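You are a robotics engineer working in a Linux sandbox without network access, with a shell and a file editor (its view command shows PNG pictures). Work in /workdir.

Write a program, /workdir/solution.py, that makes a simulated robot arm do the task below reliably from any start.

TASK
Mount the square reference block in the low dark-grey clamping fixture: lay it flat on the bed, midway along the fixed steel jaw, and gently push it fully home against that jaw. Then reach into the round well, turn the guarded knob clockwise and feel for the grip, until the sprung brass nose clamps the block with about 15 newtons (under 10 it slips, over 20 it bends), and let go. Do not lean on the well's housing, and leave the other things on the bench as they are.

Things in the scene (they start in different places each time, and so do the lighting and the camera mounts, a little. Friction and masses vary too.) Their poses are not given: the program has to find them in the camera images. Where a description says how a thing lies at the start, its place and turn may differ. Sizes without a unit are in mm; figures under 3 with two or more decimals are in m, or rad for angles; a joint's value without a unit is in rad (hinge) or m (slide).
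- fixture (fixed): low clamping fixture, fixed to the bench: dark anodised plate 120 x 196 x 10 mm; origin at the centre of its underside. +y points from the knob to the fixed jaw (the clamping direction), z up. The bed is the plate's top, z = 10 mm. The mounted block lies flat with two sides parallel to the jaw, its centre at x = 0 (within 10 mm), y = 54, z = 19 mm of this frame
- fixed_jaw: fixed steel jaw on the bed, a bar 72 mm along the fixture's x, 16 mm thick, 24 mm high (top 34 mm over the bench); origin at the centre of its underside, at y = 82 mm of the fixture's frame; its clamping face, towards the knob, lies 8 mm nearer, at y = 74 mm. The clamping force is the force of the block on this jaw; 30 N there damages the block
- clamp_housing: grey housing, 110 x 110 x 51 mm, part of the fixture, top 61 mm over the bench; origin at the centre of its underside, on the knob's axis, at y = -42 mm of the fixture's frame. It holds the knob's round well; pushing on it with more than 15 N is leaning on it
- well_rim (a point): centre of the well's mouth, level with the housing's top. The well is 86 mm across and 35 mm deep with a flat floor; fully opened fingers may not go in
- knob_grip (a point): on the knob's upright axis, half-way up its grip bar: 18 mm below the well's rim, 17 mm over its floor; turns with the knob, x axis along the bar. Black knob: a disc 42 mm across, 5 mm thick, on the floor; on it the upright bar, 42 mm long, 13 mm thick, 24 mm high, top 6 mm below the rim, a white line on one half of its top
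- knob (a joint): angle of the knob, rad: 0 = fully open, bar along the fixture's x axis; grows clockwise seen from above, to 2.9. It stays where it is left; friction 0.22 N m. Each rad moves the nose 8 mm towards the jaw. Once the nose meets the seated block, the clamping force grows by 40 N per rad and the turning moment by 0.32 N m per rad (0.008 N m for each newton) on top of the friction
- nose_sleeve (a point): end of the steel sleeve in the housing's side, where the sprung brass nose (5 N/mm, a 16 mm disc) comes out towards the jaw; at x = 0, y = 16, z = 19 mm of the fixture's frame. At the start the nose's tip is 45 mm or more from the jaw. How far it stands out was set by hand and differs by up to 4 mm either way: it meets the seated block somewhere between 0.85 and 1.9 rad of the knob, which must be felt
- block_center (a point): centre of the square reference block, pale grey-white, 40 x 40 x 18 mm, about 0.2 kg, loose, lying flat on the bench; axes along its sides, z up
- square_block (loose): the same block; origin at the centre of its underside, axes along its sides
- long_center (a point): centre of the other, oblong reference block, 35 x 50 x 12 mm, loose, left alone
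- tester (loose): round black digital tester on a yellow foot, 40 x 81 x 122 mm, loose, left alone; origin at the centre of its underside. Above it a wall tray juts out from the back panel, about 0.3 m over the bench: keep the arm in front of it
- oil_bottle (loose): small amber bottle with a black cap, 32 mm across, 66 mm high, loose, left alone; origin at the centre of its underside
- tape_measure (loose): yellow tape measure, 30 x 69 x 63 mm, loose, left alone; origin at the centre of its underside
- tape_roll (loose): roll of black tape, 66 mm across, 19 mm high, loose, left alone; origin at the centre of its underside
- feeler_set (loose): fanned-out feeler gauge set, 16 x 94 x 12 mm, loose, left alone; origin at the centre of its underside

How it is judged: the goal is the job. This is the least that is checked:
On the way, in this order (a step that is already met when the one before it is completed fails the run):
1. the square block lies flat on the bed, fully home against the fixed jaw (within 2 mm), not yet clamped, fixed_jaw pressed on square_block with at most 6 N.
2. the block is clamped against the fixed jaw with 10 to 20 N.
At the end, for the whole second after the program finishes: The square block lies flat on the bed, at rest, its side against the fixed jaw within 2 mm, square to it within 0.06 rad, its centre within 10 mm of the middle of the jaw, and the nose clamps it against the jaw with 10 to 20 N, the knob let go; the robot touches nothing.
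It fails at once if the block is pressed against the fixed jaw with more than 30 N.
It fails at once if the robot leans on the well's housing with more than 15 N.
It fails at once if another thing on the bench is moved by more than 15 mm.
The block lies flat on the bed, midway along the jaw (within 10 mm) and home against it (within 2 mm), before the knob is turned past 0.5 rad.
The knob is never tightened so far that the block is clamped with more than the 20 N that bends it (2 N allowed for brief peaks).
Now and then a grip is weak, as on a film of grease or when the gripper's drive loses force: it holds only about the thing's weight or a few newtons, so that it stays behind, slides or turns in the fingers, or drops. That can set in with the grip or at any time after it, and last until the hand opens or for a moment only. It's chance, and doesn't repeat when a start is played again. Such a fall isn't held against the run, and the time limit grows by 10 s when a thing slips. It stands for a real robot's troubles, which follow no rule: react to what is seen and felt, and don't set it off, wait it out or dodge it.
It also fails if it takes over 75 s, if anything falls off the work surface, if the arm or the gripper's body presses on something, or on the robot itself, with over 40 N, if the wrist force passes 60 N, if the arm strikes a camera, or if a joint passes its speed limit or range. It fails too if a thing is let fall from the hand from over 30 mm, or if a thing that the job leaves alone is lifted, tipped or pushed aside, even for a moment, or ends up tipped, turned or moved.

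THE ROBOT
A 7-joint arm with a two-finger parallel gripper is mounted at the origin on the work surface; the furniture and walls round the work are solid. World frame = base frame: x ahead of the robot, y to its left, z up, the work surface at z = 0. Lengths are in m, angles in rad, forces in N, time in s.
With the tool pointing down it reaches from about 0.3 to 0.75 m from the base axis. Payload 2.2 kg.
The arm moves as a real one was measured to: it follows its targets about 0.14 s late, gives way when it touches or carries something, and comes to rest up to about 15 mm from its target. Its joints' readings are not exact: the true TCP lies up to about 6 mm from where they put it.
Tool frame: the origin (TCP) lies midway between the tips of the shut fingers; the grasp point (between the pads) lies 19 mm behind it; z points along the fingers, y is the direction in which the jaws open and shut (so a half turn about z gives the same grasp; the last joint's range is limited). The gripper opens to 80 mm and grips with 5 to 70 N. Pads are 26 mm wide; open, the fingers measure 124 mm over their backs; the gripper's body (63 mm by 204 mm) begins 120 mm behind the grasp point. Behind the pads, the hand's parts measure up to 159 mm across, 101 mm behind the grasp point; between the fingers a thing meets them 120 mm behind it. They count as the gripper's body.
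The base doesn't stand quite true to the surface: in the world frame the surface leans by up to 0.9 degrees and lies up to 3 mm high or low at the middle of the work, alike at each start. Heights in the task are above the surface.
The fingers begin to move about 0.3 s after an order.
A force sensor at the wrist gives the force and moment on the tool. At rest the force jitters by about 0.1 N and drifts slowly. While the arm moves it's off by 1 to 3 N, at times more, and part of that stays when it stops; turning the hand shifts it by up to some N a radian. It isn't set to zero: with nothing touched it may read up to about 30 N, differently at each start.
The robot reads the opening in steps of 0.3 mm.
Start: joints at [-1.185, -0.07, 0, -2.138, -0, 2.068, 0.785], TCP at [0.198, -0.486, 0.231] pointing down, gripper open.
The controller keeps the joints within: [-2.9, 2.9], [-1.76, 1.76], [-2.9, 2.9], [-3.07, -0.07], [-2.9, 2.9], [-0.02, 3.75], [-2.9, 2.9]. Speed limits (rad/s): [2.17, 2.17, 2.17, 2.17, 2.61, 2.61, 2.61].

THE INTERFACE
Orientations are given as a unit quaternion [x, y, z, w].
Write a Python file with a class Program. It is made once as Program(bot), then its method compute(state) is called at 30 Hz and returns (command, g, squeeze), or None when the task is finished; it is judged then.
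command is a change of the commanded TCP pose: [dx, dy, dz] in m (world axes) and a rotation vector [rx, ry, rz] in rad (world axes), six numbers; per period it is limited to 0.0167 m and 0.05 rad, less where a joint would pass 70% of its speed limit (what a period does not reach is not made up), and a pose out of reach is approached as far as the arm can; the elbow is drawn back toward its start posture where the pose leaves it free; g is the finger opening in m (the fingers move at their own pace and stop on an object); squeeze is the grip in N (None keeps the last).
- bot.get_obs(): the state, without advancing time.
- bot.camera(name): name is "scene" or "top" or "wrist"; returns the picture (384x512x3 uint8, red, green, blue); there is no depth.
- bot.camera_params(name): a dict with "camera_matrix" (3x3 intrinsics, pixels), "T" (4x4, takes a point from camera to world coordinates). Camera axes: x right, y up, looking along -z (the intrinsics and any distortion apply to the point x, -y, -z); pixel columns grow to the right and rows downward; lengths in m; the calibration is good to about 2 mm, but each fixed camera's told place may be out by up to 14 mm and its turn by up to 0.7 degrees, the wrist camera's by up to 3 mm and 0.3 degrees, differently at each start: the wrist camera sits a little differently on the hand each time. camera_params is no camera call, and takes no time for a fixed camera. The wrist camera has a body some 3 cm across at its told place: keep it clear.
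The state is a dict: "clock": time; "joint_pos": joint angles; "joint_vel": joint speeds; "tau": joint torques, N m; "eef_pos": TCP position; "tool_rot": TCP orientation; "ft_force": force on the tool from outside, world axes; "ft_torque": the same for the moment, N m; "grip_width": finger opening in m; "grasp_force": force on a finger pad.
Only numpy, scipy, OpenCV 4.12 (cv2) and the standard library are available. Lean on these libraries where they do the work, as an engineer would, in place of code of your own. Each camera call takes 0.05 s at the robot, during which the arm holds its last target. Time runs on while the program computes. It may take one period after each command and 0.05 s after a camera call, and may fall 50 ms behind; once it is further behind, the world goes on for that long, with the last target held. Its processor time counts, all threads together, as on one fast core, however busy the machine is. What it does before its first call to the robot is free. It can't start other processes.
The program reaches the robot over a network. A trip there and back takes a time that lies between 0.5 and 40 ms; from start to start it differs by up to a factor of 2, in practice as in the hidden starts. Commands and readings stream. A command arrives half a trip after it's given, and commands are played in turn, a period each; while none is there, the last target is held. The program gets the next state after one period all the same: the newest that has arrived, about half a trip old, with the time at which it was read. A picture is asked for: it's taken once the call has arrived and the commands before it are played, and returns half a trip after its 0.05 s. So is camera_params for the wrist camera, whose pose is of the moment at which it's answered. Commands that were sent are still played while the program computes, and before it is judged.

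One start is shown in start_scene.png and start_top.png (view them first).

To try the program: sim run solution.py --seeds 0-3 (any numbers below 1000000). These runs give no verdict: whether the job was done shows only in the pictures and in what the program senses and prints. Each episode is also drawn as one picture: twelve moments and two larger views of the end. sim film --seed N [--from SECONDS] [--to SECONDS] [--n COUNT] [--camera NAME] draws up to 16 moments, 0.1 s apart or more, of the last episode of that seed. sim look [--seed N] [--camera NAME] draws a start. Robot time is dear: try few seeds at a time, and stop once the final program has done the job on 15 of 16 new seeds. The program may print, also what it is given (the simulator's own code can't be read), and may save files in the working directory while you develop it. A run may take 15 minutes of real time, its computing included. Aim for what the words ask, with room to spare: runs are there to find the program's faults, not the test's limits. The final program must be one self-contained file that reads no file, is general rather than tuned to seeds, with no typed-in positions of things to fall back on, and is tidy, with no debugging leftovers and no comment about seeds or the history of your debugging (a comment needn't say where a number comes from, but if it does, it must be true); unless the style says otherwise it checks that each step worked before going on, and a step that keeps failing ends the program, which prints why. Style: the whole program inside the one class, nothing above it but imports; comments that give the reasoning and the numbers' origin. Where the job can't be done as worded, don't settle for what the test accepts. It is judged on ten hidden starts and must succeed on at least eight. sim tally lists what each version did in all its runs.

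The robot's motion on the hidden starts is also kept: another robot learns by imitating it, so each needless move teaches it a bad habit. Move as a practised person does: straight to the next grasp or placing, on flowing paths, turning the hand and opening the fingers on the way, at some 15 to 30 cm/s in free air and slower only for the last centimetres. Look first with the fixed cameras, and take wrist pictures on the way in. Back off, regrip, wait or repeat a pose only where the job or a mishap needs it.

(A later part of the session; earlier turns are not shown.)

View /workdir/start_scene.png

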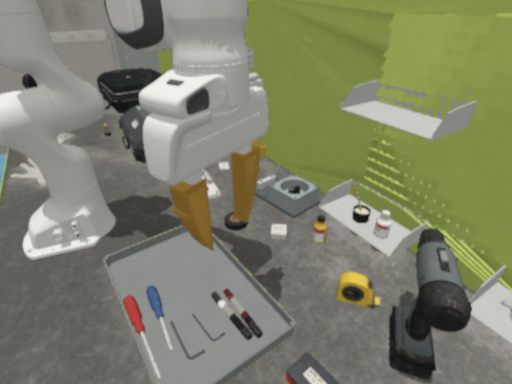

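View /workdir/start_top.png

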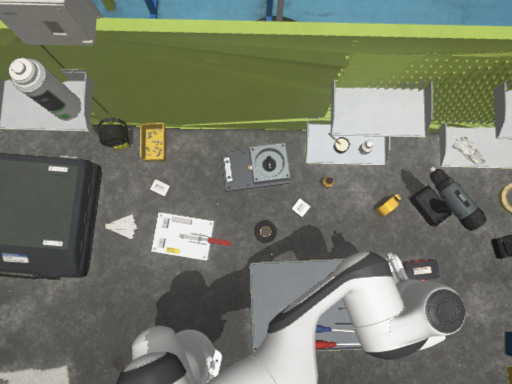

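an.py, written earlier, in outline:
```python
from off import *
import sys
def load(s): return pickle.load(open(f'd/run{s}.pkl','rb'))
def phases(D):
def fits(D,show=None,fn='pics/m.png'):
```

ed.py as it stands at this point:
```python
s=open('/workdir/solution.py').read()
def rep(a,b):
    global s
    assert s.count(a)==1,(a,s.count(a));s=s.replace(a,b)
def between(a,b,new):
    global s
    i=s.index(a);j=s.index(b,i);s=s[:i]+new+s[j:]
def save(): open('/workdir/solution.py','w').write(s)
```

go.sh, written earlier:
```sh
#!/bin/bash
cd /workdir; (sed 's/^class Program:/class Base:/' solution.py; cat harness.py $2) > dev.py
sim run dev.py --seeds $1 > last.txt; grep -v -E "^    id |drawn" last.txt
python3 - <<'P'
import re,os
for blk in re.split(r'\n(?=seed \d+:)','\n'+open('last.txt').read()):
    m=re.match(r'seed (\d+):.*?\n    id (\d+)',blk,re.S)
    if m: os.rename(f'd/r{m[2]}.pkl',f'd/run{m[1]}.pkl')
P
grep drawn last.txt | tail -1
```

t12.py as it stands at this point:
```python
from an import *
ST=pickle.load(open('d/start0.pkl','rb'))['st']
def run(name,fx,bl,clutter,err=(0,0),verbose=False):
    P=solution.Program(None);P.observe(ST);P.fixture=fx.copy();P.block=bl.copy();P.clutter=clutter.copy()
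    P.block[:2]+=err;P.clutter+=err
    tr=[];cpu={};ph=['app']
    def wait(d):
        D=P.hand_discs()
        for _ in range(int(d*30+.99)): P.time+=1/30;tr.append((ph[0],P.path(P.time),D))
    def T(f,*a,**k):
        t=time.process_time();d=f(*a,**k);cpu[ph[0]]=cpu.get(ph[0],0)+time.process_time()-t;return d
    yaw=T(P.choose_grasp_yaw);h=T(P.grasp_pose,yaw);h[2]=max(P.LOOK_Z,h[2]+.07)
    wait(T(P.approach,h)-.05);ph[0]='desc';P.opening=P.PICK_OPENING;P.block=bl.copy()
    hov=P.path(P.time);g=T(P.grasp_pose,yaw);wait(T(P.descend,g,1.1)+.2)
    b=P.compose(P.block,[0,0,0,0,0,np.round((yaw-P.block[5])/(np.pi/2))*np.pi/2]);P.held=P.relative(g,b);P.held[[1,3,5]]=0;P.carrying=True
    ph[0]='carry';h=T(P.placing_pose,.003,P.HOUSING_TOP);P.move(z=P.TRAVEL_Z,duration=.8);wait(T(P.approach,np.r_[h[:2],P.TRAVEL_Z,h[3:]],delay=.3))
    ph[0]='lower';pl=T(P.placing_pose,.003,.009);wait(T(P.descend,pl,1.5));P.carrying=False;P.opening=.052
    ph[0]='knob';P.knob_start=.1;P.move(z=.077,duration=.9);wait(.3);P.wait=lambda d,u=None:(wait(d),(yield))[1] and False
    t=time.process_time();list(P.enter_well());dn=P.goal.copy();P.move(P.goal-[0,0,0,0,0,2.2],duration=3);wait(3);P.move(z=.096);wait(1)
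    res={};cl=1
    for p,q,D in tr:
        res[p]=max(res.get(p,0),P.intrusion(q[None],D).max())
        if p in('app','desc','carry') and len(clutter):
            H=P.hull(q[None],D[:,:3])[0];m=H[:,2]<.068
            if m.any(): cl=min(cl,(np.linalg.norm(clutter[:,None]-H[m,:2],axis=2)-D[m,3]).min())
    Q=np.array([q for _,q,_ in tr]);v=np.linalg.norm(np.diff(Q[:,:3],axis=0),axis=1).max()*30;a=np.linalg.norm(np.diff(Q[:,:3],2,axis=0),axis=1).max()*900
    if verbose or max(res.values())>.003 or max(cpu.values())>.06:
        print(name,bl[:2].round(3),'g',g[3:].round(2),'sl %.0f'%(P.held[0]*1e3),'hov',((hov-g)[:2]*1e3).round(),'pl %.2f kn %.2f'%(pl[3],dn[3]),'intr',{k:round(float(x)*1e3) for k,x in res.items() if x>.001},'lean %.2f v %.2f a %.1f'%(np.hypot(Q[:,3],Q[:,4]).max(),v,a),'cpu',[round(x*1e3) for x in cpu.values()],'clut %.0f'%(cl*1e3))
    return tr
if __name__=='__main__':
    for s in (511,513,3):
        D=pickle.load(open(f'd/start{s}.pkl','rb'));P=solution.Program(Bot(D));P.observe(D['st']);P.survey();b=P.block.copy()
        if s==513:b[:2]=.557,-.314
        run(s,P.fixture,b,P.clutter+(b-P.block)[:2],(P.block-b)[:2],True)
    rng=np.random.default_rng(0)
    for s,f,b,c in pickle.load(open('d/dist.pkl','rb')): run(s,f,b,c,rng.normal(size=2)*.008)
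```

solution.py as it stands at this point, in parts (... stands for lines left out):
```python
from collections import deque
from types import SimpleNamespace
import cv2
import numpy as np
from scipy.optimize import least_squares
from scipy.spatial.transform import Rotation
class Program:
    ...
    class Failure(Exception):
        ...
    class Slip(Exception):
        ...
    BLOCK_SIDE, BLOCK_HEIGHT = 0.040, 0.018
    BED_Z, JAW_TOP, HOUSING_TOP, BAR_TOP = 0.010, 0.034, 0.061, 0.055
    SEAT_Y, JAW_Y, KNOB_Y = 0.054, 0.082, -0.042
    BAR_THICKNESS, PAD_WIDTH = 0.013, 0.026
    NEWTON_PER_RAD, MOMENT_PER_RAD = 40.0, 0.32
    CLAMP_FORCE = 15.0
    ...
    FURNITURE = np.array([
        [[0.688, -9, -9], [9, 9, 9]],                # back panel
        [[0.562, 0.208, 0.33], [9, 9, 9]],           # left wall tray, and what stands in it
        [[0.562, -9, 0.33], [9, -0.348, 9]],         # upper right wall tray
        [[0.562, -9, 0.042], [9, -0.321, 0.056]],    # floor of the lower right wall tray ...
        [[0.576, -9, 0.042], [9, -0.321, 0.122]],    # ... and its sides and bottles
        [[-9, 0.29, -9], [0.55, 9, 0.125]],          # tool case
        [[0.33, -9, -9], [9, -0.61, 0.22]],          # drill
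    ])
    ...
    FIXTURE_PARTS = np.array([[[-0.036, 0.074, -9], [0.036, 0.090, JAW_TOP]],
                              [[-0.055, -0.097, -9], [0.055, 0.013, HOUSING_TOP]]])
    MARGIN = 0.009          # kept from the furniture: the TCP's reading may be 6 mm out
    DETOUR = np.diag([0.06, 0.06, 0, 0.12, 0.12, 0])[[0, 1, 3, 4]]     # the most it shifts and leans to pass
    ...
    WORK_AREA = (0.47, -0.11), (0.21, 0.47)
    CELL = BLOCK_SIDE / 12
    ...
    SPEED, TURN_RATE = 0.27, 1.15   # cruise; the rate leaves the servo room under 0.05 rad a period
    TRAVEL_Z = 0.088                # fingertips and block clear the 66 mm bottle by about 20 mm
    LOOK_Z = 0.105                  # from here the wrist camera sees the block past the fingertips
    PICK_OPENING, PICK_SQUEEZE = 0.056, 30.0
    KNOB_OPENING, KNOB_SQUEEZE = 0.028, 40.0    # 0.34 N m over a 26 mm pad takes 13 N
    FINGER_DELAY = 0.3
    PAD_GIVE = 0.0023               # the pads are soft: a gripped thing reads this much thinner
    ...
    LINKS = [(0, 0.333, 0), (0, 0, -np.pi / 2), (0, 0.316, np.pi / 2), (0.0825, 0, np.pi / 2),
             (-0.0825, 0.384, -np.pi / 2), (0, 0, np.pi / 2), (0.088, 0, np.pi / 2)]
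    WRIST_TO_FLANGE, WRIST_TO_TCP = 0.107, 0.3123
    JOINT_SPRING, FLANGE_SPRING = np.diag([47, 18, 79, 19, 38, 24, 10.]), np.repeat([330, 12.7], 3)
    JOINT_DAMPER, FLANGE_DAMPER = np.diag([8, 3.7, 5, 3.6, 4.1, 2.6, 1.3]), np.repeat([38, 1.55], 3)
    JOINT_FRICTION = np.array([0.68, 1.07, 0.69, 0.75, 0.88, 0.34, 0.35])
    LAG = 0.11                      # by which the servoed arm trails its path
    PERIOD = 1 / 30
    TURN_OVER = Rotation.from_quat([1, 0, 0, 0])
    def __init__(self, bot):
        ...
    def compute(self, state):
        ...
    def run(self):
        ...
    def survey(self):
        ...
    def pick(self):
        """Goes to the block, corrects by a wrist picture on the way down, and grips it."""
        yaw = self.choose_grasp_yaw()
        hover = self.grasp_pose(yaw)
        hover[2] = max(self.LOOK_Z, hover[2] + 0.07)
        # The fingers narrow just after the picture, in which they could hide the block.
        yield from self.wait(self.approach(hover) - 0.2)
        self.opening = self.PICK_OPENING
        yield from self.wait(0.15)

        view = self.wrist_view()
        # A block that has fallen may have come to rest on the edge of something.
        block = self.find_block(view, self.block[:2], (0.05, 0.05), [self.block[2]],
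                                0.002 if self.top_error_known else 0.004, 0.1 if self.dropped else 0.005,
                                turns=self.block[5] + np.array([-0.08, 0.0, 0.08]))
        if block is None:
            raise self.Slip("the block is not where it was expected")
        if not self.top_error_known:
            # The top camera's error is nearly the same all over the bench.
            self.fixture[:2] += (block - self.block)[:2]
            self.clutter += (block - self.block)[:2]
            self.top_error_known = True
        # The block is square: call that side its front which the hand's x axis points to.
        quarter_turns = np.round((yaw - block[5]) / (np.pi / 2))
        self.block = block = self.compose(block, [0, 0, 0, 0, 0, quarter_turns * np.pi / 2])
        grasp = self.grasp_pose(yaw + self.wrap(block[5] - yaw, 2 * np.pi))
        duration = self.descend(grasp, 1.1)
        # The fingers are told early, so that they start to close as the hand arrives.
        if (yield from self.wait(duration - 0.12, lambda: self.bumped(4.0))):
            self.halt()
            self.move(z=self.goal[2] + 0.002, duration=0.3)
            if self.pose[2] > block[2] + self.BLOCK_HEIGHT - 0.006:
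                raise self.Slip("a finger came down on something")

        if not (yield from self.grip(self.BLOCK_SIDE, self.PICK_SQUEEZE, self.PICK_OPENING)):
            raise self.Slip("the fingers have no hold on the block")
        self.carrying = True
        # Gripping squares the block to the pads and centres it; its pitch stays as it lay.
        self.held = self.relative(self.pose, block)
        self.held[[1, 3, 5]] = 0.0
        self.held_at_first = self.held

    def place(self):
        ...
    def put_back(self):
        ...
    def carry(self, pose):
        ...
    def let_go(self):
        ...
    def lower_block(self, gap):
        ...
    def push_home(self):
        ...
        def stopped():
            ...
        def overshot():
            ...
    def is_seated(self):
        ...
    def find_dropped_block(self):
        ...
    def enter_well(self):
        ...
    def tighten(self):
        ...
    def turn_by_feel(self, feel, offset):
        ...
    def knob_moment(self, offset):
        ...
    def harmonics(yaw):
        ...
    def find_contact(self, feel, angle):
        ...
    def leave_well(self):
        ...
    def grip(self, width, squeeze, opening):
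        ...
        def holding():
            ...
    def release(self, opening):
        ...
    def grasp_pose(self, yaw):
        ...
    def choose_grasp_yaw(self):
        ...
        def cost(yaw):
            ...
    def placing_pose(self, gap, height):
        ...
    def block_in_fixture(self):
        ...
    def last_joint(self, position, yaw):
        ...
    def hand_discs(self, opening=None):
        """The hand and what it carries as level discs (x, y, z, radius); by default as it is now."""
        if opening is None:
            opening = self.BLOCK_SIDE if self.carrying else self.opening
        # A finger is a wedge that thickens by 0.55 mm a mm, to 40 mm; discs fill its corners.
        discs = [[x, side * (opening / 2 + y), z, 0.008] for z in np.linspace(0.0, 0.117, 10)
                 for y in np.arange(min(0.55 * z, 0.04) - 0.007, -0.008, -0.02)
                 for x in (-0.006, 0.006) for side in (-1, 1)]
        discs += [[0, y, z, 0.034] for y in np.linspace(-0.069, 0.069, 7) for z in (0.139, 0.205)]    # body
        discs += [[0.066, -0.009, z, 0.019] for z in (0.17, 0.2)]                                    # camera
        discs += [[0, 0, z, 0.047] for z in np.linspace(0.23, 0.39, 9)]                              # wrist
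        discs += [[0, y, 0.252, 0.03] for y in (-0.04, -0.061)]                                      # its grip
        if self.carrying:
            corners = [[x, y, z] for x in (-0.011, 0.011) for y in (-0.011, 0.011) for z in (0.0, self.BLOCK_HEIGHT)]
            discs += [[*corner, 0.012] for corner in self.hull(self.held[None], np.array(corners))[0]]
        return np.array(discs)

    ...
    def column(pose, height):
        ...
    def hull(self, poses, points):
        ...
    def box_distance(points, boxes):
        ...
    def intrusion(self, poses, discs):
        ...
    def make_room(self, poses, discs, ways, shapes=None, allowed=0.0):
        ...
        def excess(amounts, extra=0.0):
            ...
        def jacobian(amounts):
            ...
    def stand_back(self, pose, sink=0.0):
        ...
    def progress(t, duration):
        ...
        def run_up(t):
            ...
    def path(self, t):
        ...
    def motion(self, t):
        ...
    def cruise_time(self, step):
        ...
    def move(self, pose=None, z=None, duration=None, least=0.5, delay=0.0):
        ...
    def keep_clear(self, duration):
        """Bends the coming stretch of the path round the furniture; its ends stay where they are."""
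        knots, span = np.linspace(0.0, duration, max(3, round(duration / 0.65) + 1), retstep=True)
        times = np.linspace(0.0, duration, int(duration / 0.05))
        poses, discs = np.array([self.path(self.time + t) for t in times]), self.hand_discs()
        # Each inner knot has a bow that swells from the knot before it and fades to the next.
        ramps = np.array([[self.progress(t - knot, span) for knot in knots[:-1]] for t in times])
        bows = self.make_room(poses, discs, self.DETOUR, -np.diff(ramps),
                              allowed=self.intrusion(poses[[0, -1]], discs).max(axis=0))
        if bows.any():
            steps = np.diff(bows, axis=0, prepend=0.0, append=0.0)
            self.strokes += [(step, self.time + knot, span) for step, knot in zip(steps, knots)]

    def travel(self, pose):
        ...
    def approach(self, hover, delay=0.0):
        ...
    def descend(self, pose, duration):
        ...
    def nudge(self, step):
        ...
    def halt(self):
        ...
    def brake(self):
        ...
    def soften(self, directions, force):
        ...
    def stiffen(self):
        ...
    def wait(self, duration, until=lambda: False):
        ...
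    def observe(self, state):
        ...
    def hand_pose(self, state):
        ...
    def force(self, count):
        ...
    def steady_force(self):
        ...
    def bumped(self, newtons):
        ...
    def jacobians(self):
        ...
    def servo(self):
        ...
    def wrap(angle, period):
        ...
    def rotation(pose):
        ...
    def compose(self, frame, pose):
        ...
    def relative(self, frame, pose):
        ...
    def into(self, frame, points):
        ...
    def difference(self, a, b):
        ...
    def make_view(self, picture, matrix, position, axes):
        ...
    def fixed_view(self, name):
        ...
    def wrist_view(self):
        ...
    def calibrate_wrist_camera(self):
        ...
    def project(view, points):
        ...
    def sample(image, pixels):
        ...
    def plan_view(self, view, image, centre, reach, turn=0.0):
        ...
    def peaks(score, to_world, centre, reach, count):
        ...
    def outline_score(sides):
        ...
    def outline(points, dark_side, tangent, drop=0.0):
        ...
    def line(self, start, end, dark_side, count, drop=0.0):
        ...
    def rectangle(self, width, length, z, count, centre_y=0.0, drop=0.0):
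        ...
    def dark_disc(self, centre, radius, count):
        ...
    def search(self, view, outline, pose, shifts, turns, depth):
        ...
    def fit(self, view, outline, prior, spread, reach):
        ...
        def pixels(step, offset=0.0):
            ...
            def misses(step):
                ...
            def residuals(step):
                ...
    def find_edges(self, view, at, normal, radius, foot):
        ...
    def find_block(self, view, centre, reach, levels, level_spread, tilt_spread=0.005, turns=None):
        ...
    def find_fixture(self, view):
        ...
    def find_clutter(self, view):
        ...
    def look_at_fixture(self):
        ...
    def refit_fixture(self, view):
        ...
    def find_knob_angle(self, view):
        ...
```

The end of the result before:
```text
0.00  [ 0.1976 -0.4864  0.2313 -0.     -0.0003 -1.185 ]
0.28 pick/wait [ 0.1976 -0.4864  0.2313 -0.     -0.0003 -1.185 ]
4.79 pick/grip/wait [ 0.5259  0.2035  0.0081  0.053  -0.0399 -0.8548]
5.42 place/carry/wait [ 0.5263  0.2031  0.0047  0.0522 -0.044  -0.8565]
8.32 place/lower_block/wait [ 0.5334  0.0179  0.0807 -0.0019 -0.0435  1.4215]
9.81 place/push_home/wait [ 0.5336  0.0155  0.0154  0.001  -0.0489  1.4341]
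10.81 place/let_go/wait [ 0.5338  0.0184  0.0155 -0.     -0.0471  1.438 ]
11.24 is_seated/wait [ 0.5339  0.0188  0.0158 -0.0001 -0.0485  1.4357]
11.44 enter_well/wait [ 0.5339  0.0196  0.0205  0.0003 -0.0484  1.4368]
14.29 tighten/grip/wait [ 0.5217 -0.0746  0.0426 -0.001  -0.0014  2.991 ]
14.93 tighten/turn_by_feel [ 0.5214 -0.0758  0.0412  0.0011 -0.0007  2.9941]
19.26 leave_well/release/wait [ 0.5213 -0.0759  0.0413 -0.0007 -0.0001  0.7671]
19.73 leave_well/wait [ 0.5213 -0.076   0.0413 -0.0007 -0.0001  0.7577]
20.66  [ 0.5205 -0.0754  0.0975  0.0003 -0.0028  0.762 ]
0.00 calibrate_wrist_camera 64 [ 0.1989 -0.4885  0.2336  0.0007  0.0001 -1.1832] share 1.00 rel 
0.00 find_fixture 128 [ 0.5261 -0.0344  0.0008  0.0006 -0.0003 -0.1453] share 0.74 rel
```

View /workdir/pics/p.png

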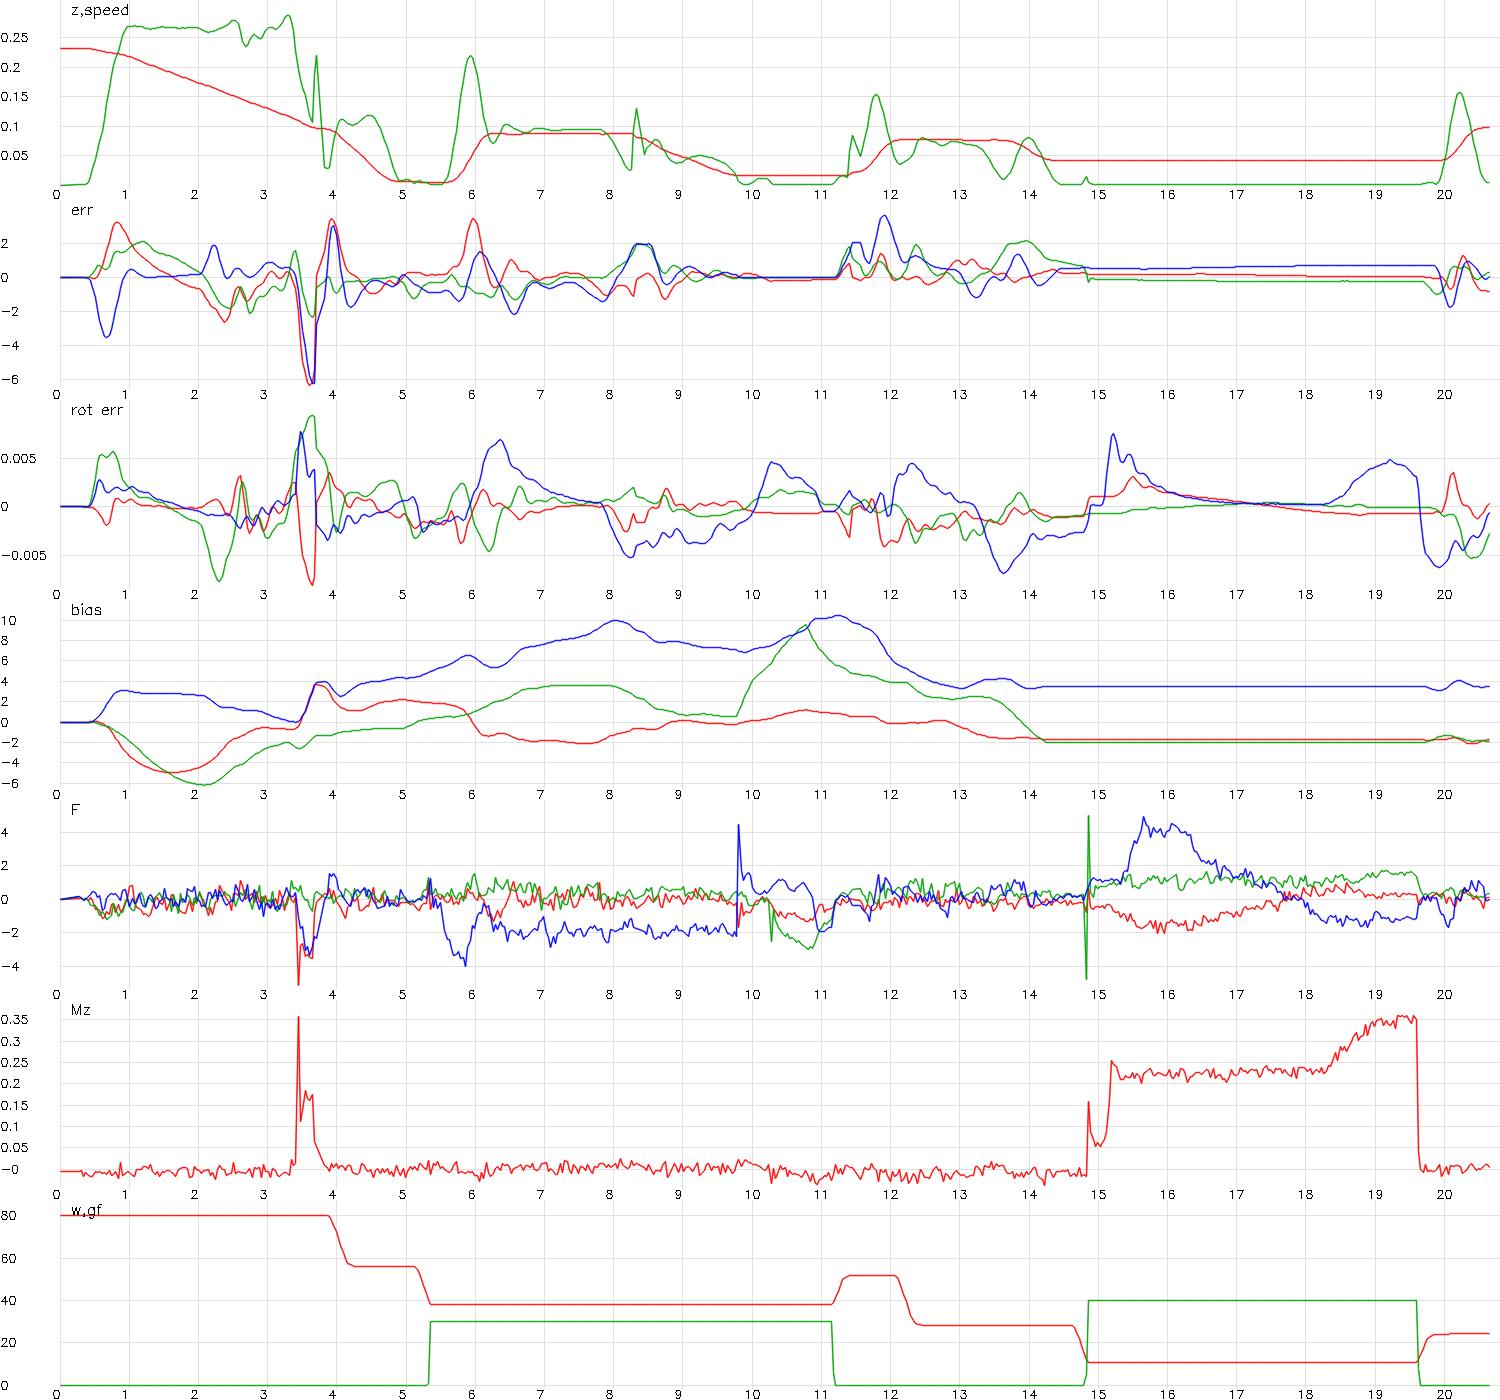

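```bash
cd /workdir && python3 - <<'E'
from an import *
D=load(228);L=D['L'];P.opening=.08
base=[l for l in L if 3.0<l['st']['clock']<3.35];F0=np.mean([l['st']['ft_force'] for l in base],0);M0=np.mean([l['st']['ft_torque'] for l in base],0)
for l in L:
    if 3.3<l['st']['clock']<3.95:
        F=l['st']['ft_force']-F0;M=l['st']['ft_torque']-M0;R=P.rotation(l['pose']).inv()
        print('%.2f'%l['st']['clock'],l['pose'].round(3),F.round(1),M.round(2),'nearest pt on line (hand)',R.apply(np.cross(F,M)/(F@F)).round(3),'dir',R.apply(F/np.linalg.norm(F)).round(2),'tray edge in hand',[P.into(l['pose'],np.array([.562,y,.333])).round(3) for y in (.215,.25)])
E
sim film --seed 228 --from 3.3 --to 3.8 --n 4 --camera top;sim film --seed 228 --from 1.0 --to 3.6 --n 4 --camera scene
```

```text
3.31 [ 0.487  0.14   0.116  0.029 -0.041 -0.88 ] [0.6 0.3 0.3] [-0.   -0.02 -0.01] nearest pt on line (hand) [-0.003  0.01  -0.022] dir [0.19 0.9  0.39] tray edge in hand [array([-0.001,  0.112,  0.214]), array([-0.028,  0.134,  0.214])]
3.34 [ 0.491  0.149  0.115  0.031 -0.04  -0.876] [0.  1.2 0.2] [ 0.07 -0.01  0.03] nearest pt on line (hand) [ 0.007  0.025 -0.056] dir [-0.72  0.66  0.21] tray edge in hand [array([0.004, 0.104, 0.215]), array([-0.023,  0.126,  0.216])]
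3.38 [ 0.494  0.157  0.113  0.033 -0.038 -0.872] [-0.1  0.7  0.3] [ 0.09 -0.02  0.01] nearest pt on line (hand) [-0.022  0.046 -0.108] dir [-0.76  0.53  0.38] tray edge in hand [array([0.008, 0.096, 0.217]), array([-0.019,  0.119,  0.217])]
3.41 [ 0.498  0.165  0.112  0.036 -0.036 -0.869] [0.3 0.8 0.5] [0.11 0.   0.02] nearest pt on line (hand) [-0.031  0.039 -0.086] dir [-0.44  0.75  0.5 ] tray edge in hand [array([0.011, 0.089, 0.218]), array([-0.016,  0.112,  0.218])]
3.44 [ 0.5    0.171  0.11   0.035 -0.036 -0.861] [-5.   0.6 -1. ] [0.04 0.46 0.36] nearest pt on line (hand) [-0.038  0.061 -0.09 ] dir [-0.73 -0.67 -0.14] tray edge in hand [array([0.015, 0.084, 0.22 ]), array([-0.012,  0.106,  0.22 ])]
3.48 [ 0.502  0.176  0.107  0.035 -0.035 -0.856] [-2.6  0.9 -1.7] [-0.07  0.38  0.12] nearest pt on line (hand) [ 0.013  0.078 -0.095] dir [-0.76 -0.45 -0.47] tray edge in hand [array([0.018, 0.079, 0.223]), array([-0.008,  0.102,  0.223])]
3.51 [ 0.504  0.181  0.105  0.036 -0.034 -0.854] [-2.5  0.3 -1.5] [-0.14  0.42  0.14] nearest pt on line (hand) [-0.001  0.1   -0.12 ] dir [-0.66 -0.58 -0.48] tray edge in hand [array([0.02 , 0.074, 0.225]), array([-0.006,  0.097,  0.225])]
3.54 [ 0.506  0.186  0.103  0.038 -0.033 -0.855] [-3.2 -0.  -3. ] [-0.24  0.62  0.19] nearest pt on line (hand) [ 0.008  0.113 -0.109] dir [-0.5  -0.58 -0.64] tray edge in hand [array([0.022, 0.07 , 0.227]), array([-0.004,  0.093,  0.227])]
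3.58 [ 0.508  0.19   0.101  0.039 -0.032 -0.854] [-3.2  0.1 -2.7] [-0.21  0.57  0.17] nearest pt on line (hand) [ 0.008  0.106 -0.107] dir [-0.53 -0.58 -0.62] tray edge in hand [array([0.024, 0.066, 0.229]), array([-0.003,  0.089,  0.228])]
3.61 [ 0.51   0.193  0.1    0.04  -0.032 -0.853] [-3.3 -0.3 -3.3] [-0.23  0.59  0.17] nearest pt on line (hand) [ 0.008  0.101 -0.099] dir [-0.44 -0.61 -0.66] tray edge in hand [array([0.025, 0.063, 0.23 ]), array([-0.001,  0.086,  0.23 ])]
3.64 [ 0.512  0.196  0.098  0.042 -0.031 -0.851] [-3.4 -0.6 -2.7] [-0.22  0.53  0.18] nearest pt on line (hand) [-0.005  0.088 -0.105] dir [-0.42 -0.71 -0.57] tray edge in hand [array([0.026, 0.06 , 0.232]), array([-0.001,  0.083,  0.232])]
3.67 [ 0.514  0.198  0.097  0.044 -0.031 -0.85 ] [-0.7  0.4 -2.1] [-0.13  0.3   0.07] nearest pt on line (hand) [ 0.037  0.137 -0.037] dir [-0.36 -0.15 -0.92] tray edge in hand [array([0.026, 0.058, 0.233]), array([0.   , 0.081, 0.233])]
3.71 [ 0.522  0.203  0.095  0.054 -0.034 -0.855] [-0.   0.6 -2.2] [-0.11  0.2   0.06] nearest pt on line (hand) [0.025 0.098 0.005] dir [-0.24  0.1  -0.97] tray edge in hand [array([0.026, 0.051, 0.234]), array([-0.001,  0.074,  0.234])]
3.83 [ 0.523  0.204  0.095  0.056 -0.036 -0.856] [0.5 0.2 0. ] [-0.03 -0.02  0.02] nearest pt on line (hand) [ 0.032 -0.011 -0.009] dir [0.31 0.95 0.  ] tray edge in hand [array([0.025, 0.05 , 0.235]), array([-0.001,  0.073,  0.234])]
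3.86 [ 0.524  0.204  0.095  0.057 -0.036 -0.856] [0.4 0.2 0.4] [-0.06  0.01  0.01] nearest pt on line (hand) [ 0.054 -0.056  0.049] dir [0.26 0.76 0.59] tray edge in hand [array([0.025, 0.049, 0.235]), array([-0.001,  0.072,  0.234])]
3.89 [ 0.525  0.204  0.095  0.057 -0.038 -0.856] [0.7 0.1 1.6] [ 0.03 -0.11  0.  ] nearest pt on line (hand) [ 0.025  0.049 -0.031] dir [0.26 0.42 0.87] tray edge in hand [array([0.025, 0.049, 0.235]), array([-0.002,  0.072,  0.235])]
3.92 [ 0.525  0.203  0.093  0.057 -0.04  -0.855] [0.2 0.4 1.5] [-0.06 -0.01  0.02] nearest pt on line (hand) [ 0.036 -0.019  0.009] dir [-0.07  0.3   0.95] tray edge in hand [array([0.025, 0.049, 0.236]), array([-0.001,  0.072,  0.236])]
picture: /workdir/pics/part_4_228.png
picture: /workdir/pics/part_5_228.png
```

```bash
cd /workdir && python3 - <<'E'
from ed import *
between('''        discs += [[0, y, z, 0.034] for y''','''        if self.carrying:
            corners''','''        discs += [[0, y, z, 0.034] for y in np.linspace(-0.069, 0.069, 7) for z in (0.139, 0.205)]    # body
        discs += [[0, y, 0.233, 0.032] for y in (0.046, 0.069)]                  # its raised end
        discs += [[0.066, -0.009, z, 0.019] for z in (0.17, 0.2)]                # camera
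        discs += [[0, 0, z, 0.047] for z in np.linspace(0.23, 0.39, 9)]          # wrist
        discs += [[0, y, 0.252, 0.03] for y in (-0.04, -0.061)]                  # the wrist's handle
''')
save()
E
OMP_NUM_THREADS=1 python3 t12.py | cut -c1-170; ./go.sh 228,178
```

```text
511 [ 0.554 -0.276] g [-0.02  0.03  1.14] sl -0 hov [-0.  1.] pl -0.00 kn 0.00 intr {} lean 0.06 v 0.27 a 1.0 cpu [145, 27, 11, 9] clut 18
513 [ 0.557 -0.314] g [-0.04 -0.06 -0.89] sl 1 hov [10. 15.] pl -0.00 kn 0.00 intr {'carry': 4} lean 0.17 v 0.27 a 1.0 cpu [55, 17, 185, 9] clut 7
3 [ 0.522 -0.5  ] g [-0.15 -0.15  0.84] sl 2 hov [-0.  0.] pl -0.00 kn 0.00 intr {'desc': 1} lean 0.21 v 0.32 a 1.0 cpu [91, 16, 61, 4] clut 15
103 [0.613 0.02 ] g [-0.06 -0.07  0.72] sl -0 hov [10.  7.] pl 0.00 kn 0.00 intr {} lean 0.16 v 0.27 a 0.9 cpu [61, 11, 5, 3] clut 16
113 [ 0.516 -0.414] g [ 0.02 -0.04 -0.55] sl 0 hov [-24.  -8.] pl -0.00 kn 0.00 intr {} lean 0.05 v 0.27 a 0.9 cpu [148, 42, 107, 4] clut 24
120 [0.46  0.224] g [0.  0.  2.3] sl 0 hov [-10.   9.] pl -0.00 kn 0.00 intr {} lean 0.10 v 0.27 a 1.0 cpu [64, 2, 6, 3] clut 18
133 [ 0.504 -0.402] g [ 0.    0.   -0.51] sl 0 hov [ 5. 23.] pl -0.02 kn -0.06 intr {} lean 0.06 v 0.27 a 1.0 cpu [77, 2, 45, 6] clut 26
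139 [ 0.53  -0.385] g [ 0.15 -0.15 -0.59] sl 2 hov [ 0. 16.] pl 0.00 kn 0.00 intr {'desc': 2} lean 0.21 v 0.27 a 0.9 cpu [78, 18, 50, 3] clut 13
155 [ 0.552 -0.31 ] g [-0.04 -0.04 -0.61] sl -0 hov [-7.  4.] pl -0.00 kn 0.00 intr {'app': 3, 'desc': 1, 'carry': 3} lean 0.06 v 0.27 a 0.9 cpu [84, 16, 84, 4] clut 13
167 [ 0.519 -0.332] g [-0.01 -0.03 -0.17] sl -0 hov [-1. 10.] pl -0.12 kn 0.00 intr {} lean 0.12 v 0.27 a 0.9 cpu [114, 25, 83, 19] clut 32
178 [ 0.53 -0.32] g [-0.08 -0.14  0.41] sl 0 hov [ 2. -1.] pl -0.00 kn 0.00 intr {} lean 0.19 v 0.27 a 0.9 cpu [66, 15, 33, 4] clut 10
180 [ 0.534 -0.484] g [ 0.15 -0.15 -0.68] sl 2 hov [-2. -2.] pl 0.00 kn 0.00 intr {'desc': 9, 'carry': 4} lean 0.22 v 0.33 a 2.7 cpu [84, 32, 72, 4] clut -7
197 [ 0.531 -0.331] g [-0.04 -0.06 -0.17] sl -0 hov [-5. 15.] pl 0.00 kn 0.00 intr {} lean 0.07 v 0.27 a 0.9 cpu [87, 25, 45, 4] clut 19
228 [0.537 0.202] g [-0.08  0.06  2.28] sl 0 hov [-29.   1.] pl -0.00 kn 0.00 intr {} lean 0.16 v 0.25 a 1.3 cpu [183, 41, 24, 4] clut 14
237 [0.515 0.216] g [-0.03 -0.02  1.44] sl -0 hov [ -9. -26.] pl -0.00 kn 0.00 intr {'desc': 2, 'carry': 2} lean 0.05 v 0.27 a 1.1 cpu [86, 29, 24, 4] clut 27
seed 228: ran (21.16 s)
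  peaks (forces smoothed over 0.04 s; joint_speed as a share of its limit): {'wrist_N': 5.87, 'joint_speed': 0.52}
  printed:
    Contact at 1.83 rad; clamped with 15.6 N by angle, 14.1 N by moment.
seed 178: ran (20.09 s)
  peaks (forces smoothed over 0.04 s; joint_speed as a share of its limit): {'wrist_N': 30.42, 'joint_speed': 0.58}
  printed:
    Contact at 1.49 rad; clamped with 15.6 N by angle, 13.5 N by moment.
2 run
seed 228 drawn, picture: /workdir/pics/film_111_228.png
```

```bash
cd /workdir && cat > t14.py <<'E'
from an import *
D=load(sys.argv[1]);L=D['L'];F=np.array([l['st']['ft_force'] for l in L]);k=np.linalg.norm(F[2:]-F[:-2],axis=1).argmax()+2
F0=F[k-12:k-5].mean(0);M0=np.mean([l['st']['ft_torque'] for l in L[k-12:k-5]],0)
for l in L[k-8:k+8]:
    P.opening=l['st']['grip_width'];d=P.hand_discs();it=P.intrusion(l['pose'][None],d+[0,0,0,.02])[0]-.02;i=it.argmax()
    print('%.2f'%l['st']['clock'],l['phase'],l['pose'].round(3),(l['st']['ft_force']-F0).round(1),(l['st']['ft_torque']-M0).round(2),'%.3f'%P.opening,'intr %.3f'%it[i],d[i].round(3),'err',((l['pose']-l['ref'])[:3]*1e3).round())
    print('      corners in hand',[P.into(l['pose'],np.array(c)).round(3) for c in ([.562,-.352,.335],[.563,-.324,.047])])
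E
python3 t14.py 178; python3 an.py 178 | tail -12
```

```text
4.39 pick/wait [ 0.507 -0.31   0.054 -0.102  0.16   1.957] [-0.2 -0.2  0.2] [-0.08 -0.12 -0.01] 0.056 intr -0.020 [-0.006 -0.021  0.     0.008] err [-25.  13.  22.]
      corners in hand [array([-0.104, -0.063,  0.263]), array([-0.033, -0.045, -0.017])]
4.42 pick/wait [ 0.516 -0.315  0.052 -0.103  0.161  1.955] [ 0.7 -0.4  1. ] [-0.11 -0.17 -0.01] 0.056 intr -0.009 [-0.006 -0.021  0.     0.008] err [-16.   8.  24.]
      corners in hand [array([-0.096, -0.056,  0.267]), array([-0.025, -0.039, -0.013])]
4.46 pick/wait [ 0.526 -0.32   0.048 -0.102  0.159  1.955] [ 3.3 -0.8  1.8] [-0.17 -0.37 -0.01] 0.056 intr 0.002 [-0.006 -0.021  0.     0.008] err [-6.  3. 23.]
      corners in hand [array([-0.088, -0.049,  0.273]), array([-0.017, -0.032, -0.007])]
4.49 pick/wait [ 0.535 -0.324  0.042 -0.103  0.157  1.954] [ 5.9 -1.7  2. ] [-0.33 -0.69 -0.01] 0.056 intr 0.013 [-0.006 -0.028  0.013  0.008] err [ 3. -2. 20.]
      corners in hand [array([-0.081, -0.044,  0.281]), array([-0.011, -0.026,  0.001])]
4.53 pick/wait [ 0.541 -0.327  0.033 -0.103  0.155  1.954] [ 7.  -2.3  1.9] [-0.33 -0.8  -0.02] 0.056 intr 0.016 [-0.006 -0.028  0.013  0.008] err [ 9. -5. 15.]
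      corners in hand [array([-0.077, -0.04 ,  0.291]), array([-0.007, -0.022,  0.011])]
4.56 pick/wait [ 0.545 -0.329  0.023 -0.103  0.153  1.954] [ 6.8 -2.8  0.8] [-0.34 -0.76 -0.01] 0.056 intr 0.018 [-0.006 -0.028  0.013  0.008] err [12. -6.  7.]
      corners in hand [array([-0.075, -0.039,  0.302]), array([-0.006, -0.021,  0.021])]
4.59 pick/wait [ 0.545 -0.329  0.013 -0.101  0.15   1.955] [ 6.1 -2.7 -1.1] [-0.31 -0.63 -0.02] 0.056 intr 0.017 [-0.006 -0.022  0.039  0.008] err [12. -6. -1.]
      corners in hand [array([-0.075, -0.039,  0.312]), array([-0.007, -0.022,  0.031])]
4.62 pick/wait [ 0.542 -0.328  0.003 -0.099  0.146  1.956] [ 2.6 -0.7  0.1] [-0.33 -0.37  0.04] 0.056 intr 0.014 [-0.006 -0.022  0.039  0.008] err [10. -6. -9.]
      corners in hand [array([-0.077, -0.041,  0.322]), array([-0.01 , -0.025,  0.041])]
4.66 pick/grip/wait [ 0.543 -0.329 -0.    -0.104  0.153  1.957] [-11.5  11.9  45. ] [ 2.11  3.17 -0.32] 0.056 intr 0.015 [-0.006 -0.022  0.039  0.008] err [ 11.  -6. -11.]
      corners in hand [array([-0.079, -0.043,  0.324]), array([-0.01 , -0.025,  0.044])]
4.69 pick/grip/wait [ 0.543 -0.329  0.003 -0.105  0.155  1.955] [1.5 1.5 3.7] [ 0.33  0.04 -0.03] 0.056 intr 0.015 [-0.006 -0.022  0.039  0.008] err [11. -6. -7.]
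      corners in hand [array([-0.08 , -0.043,  0.321]), array([-0.01 , -0.025,  0.041])]
4.72 pick/grip/wait [ 0.542 -0.329  0.007 -0.104  0.158  1.956] [ 2.3 -0.2 -1.6] [-0.04 -0.22  0.01] 0.056 intr 0.014 [-0.006 -0.022  0.039  0.008] err [10. -6. -2.]
      corners in hand [array([-0.08 , -0.042,  0.317]), array([-0.01 , -0.025,  0.037])]
4.76 pick/grip/wait [ 0.541 -0.328  0.01  -0.101  0.158  1.957] [ 3.4 -0.4  0.8] [-0.16 -0.44  0.  ] 0.056 intr 0.013 [-0.006 -0.035  0.026  0.008] err [ 9. -6.  2.]
      corners in hand [array([-0.08 , -0.042,  0.313]), array([-0.01 , -0.025,  0.033])]
4.79 pick/grip/wait [ 0.539 -0.328  0.013 -0.097  0.156  1.958] [ 2.8 -0.9  1.5] [-0.13 -0.23  0.  ] 0.056 intr 0.013 [-0.006 -0.035  0.026  0.008] err [ 7. -5.  5.]
      corners in hand [array([-0.081, -0.042,  0.311]), array([-0.011, -0.027,  0.031])]
4.83 pick/grip/wait [ 0.537 -0.327  0.014 -0.094  0.154  1.958] [ 2.6 -1.1  1.2] [-0.12 -0.21 -0.02] 0.056 intr 0.012 [-0.006 -0.035  0.026  0.008] err [ 5. -4.  6.]
      corners in hand [array([-0.082, -0.043,  0.31 ]), array([-0.012, -0.028,  0.029])]
4.86 pick/grip/wait [ 0.535 -0.326  0.013 -0.092  0.152  1.958] [ 2.2 -1.   0.8] [-0.09 -0.13 -0.01] 0.056 intr 0.011 [-0.006 -0.035  0.026  0.008] err [ 3. -3.  5.]
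      corners in hand [array([-0.083, -0.044,  0.31 ]), array([-0.014, -0.029,  0.03 ])]
4.89 pick/grip/wait [ 0.533 -0.325  0.011 -0.092  0.15   1.958] [ 2.8 -0.8 -0.2] [-0.07 -0.17 -0.01] 0.056 intr 0.010 [-0.006 -0.035  0.026  0.008] err [ 1. -2.  4.]
      corners in hand [array([-0.084, -0.045,  0.312]), array([-0.016, -0.031,  0.031])]
17.35 leave_well/release/wait [ 0.5357 -0.1972  0.0402  0.0005 -0.0024 -1.7336]
17.82 leave_well/wait [ 0.5356 -0.1972  0.04    0.0005 -0.     -1.7393]
18.75  [ 0.535  -0.1971  0.0976  0.0017  0.0012 -1.7367]
0.00 calibrate_wrist_camera 64 [ 0.1985 -0.4894  0.2307  0.0009  0.     -1.1832] share 1.00 rel 
0.00 find_fixture 128 [ 0.527  -0.1571  0.0001  0.0001 -0.      0.1576] share 0.79 rel 
0.00 find_block 40 [ 0.5201 -0.3163 -0.     -0.      0.      0.3962] share 1.00 rel 
3.66 find_block 40 [ 0.5334 -0.3255 -0.0002  0.0007  0.      0.3843] share 1.00 rel [-0.0096 -0.0083 -0.0984  0.0525  0.0104 -1.5781]
7.12 refit_fixture 176 [ 0.5295 -0.1559  0.0009  0.0002 -0.0007  0.1471] share 0.89 rel 
7.12 look_at_fixture 38 [ 0.5186 -0.1105  0.0782 -0.001   0.003   1.7307] share 0.94 rel 
10.32 refit_fixture 176 [ 0.5294 -0.156   0.0013  0.0029  0.0003  0.1464] share 0.70 rel 
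10.32 is_seated 30 [ 0.5223 -0.1026  0.0113  0.0029  0.0004  0.1377] share 1.00 rel 
0.18999999999999986
```

```bash
cd /workdir && python3 - <<'E'
from ed import *
between('''        bows = self.make_room(poses, discs, self.DETOUR, -np.diff(ramps),''','''        if bows.any():''','''        # A short bow has to be small, or the arm overshoots. No part of the hand (its discs have
        # one radius) needs more room on the way than it gets at the ends.
        ways = self.DETOUR * min(1.0, span / 0.65) ** 2
        at_ends = self.intrusion(np.array([poses[0], poses[-1], self.goal]), discs).max(axis=0)
        allowed = (at_ends * (discs[:, 3, None] == discs[:, 3])).max(axis=1)
        bows = self.make_room(poses, discs, ways, -np.diff(ramps), allowed)
''')
rep('''        if not self.top_error_known:
            # The top camera's error''','''        first_look = not self.top_error_known
        if first_look:
            # The top camera's error''')
rep('''        duration = self.descend(grasp, 1.1)
''','''        tight = self.intrusion(grasp[None], self.hand_discs()).max() > 0.005
        if first_look and tight and abs(self.choose_grasp_yaw() - yaw) > 1.0:
            print("The block lies nearer to the furniture than it seemed: taking it by its other sides.")
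            return (yield from self.pick())
        duration = self.descend(grasp, 1.1)
''')
save()
s=open('t12.py').read()
s=s.replace("    hov=P.path(P.time);g=T(P.grasp_pose,yaw)","""    P.clutter=clutter.copy();g=P.grasp_pose(yaw)
    if P.intrusion(g[None],P.hand_discs()).max()>.005 and abs(P.choose_grasp_yaw()-yaw)>1:
        name=str(name)+' AGAIN';ph[0]='app';yaw=P.choose_grasp_yaw();h=P.grasp_pose(yaw);h[2]=max(P.LOOK_Z,h[2]+.07);wait(P.approach(h)-.05);ph[0]='desc'
    hov=P.path(P.time);g=T(P.grasp_pose,yaw)""")
s=s.replace("or max(cpu.values())>.06:","or a>1.25 or 'AG' in str(name):")
s=s.replace("run(s,f,b,c,rng.normal(size=2)*.008)","[run(s,f,b,c,rng.normal(size=2)*.011) for _ in range(4 if b[0]>.49 else 1)]")
open('t12.py','w').write(s)
E
awk 'length>120' solution.py; OMP_NUM_THREADS=1 python3 t12.py | cut -c1-190
```

```text
511 [ 0.554 -0.276] g [-0.02  0.03  1.14] sl -0 hov [-0.  1.] pl -0.00 kn 0.00 intr {} lean 0.06 v 0.27 a 1.0 cpu [117, 18, 9, 6] clut 18
513 [ 0.557 -0.314] g [-0.04 -0.06 -0.89] sl 1 hov [10. 15.] pl -0.00 kn 0.00 intr {'carry': 4} lean 0.17 v 0.27 a 1.0 cpu [57, 13, 112, 8] clut 7
3 [ 0.522 -0.5  ] g [-0.15 -0.15  0.84] sl 2 hov [-0.  0.] pl -0.00 kn 0.00 intr {'desc': 1} lean 0.21 v 0.32 a 1.0 cpu [137, 24, 81, 7] clut 15
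142 [0.514 0.237] g [-0.03  0.01  1.96] sl 0 hov [-14.   7.] pl -0.00 kn 0.00 intr {'desc': 3} lean 0.13 v 0.27 a 1.0 cpu [109, 34, 51, 4] clut 28
142 [0.514 0.237] g [-0.03  0.01  1.96] sl 0 hov [-18.   1.] pl -0.00 kn 0.00 intr {'desc': 3} lean 0.12 v 0.27 a 1.0 cpu [217, 51, 91, 7] clut 28
142 [0.514 0.237] g [-0.03  0.01  1.96] sl 0 hov [-20.   4.] pl -0.00 kn 0.00 intr {'desc': 4} lean 0.11 v 0.27 a 1.0 cpu [195, 59, 81, 8] clut 28
142 [0.514 0.237] g [-0.03  0.01  1.96] sl 0 hov [-23.  -2.] pl -0.00 kn 0.00 intr {'desc': 4} lean 0.10 v 0.27 a 1.0 cpu [162, 64, 90, 9] clut 28
178 [ 0.53 -0.32] g [0.1  0.15 1.98] sl -2 hov [1. 5.] pl -0.00 kn 0.00 intr {'desc': 5} lean 0.18 v 0.27 a 0.9 cpu [196, 17, 43, 5] clut 10
180 [ 0.534 -0.484] g [-0.15 -0.15  0.89] sl 2 hov [-12.   3.] pl 0.00 kn 0.00 intr {'desc': 15, 'carry': 9} lean 0.21 v 0.28 a 1.0 cpu [115, 30, 91, 5] clut 32
180 [ 0.534 -0.484] g [ 0.15 -0.15 -0.68] sl 2 hov [-2. -1.] pl 0.00 kn 0.00 intr {'desc': 9, 'carry': 4} lean 0.22 v 0.27 a 0.9 cpu [140, 32, 135, 9] clut -7
180 [ 0.534 -0.484] g [ 0.15 -0.15 -0.68] sl 2 hov [-2. -4.] pl 0.00 kn 0.00 intr {'desc': 9, 'carry': 4} lean 0.22 v 0.27 a 0.9 cpu [93, 16, 75, 4] clut -7
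180 [ 0.534 -0.484] g [-0.15 -0.15  0.89] sl 2 hov [-10.  -3.] pl 0.00 kn 0.00 intr {'desc': 15, 'carry': 9} lean 0.22 v 0.28 a 1.0 cpu [83, 15, 54, 4] clut 32
228 [0.537 0.202] g [-0.08  0.06  2.28] sl 0 hov [-40.  -8.] pl -0.00 kn 0.00 intr {} lean 0.14 v 0.25 a 1.3 cpu [61, 27, 32, 4] clut 14
237 [0.515 0.216] g [-0.03 -0.02  1.44] sl -0 hov [-36.  16.] pl -0.00 kn 0.00 intr {'carry': 2} lean 0.08 v 0.27 a 1.4 cpu [54, 25, 24, 4] clut 27
237 [0.515 0.216] g [-0.03 -0.02  1.44] sl -0 hov [  5. -25.] pl -0.00 kn 0.00 intr {'desc': 3, 'carry': 2} lean 0.08 v 0.27 a 1.0 cpu [52, 23, 22, 4] clut 27
237 [0.515 0.216] g [-0.03 -0.02  1.44] sl -0 hov [-39.  20.] pl -0.00 kn 0.00 intr {'desc': 3, 'carry': 2} lean 0.06 v 0.27 a 1.3 cpu [53, 22, 24, 4] clut 27
```

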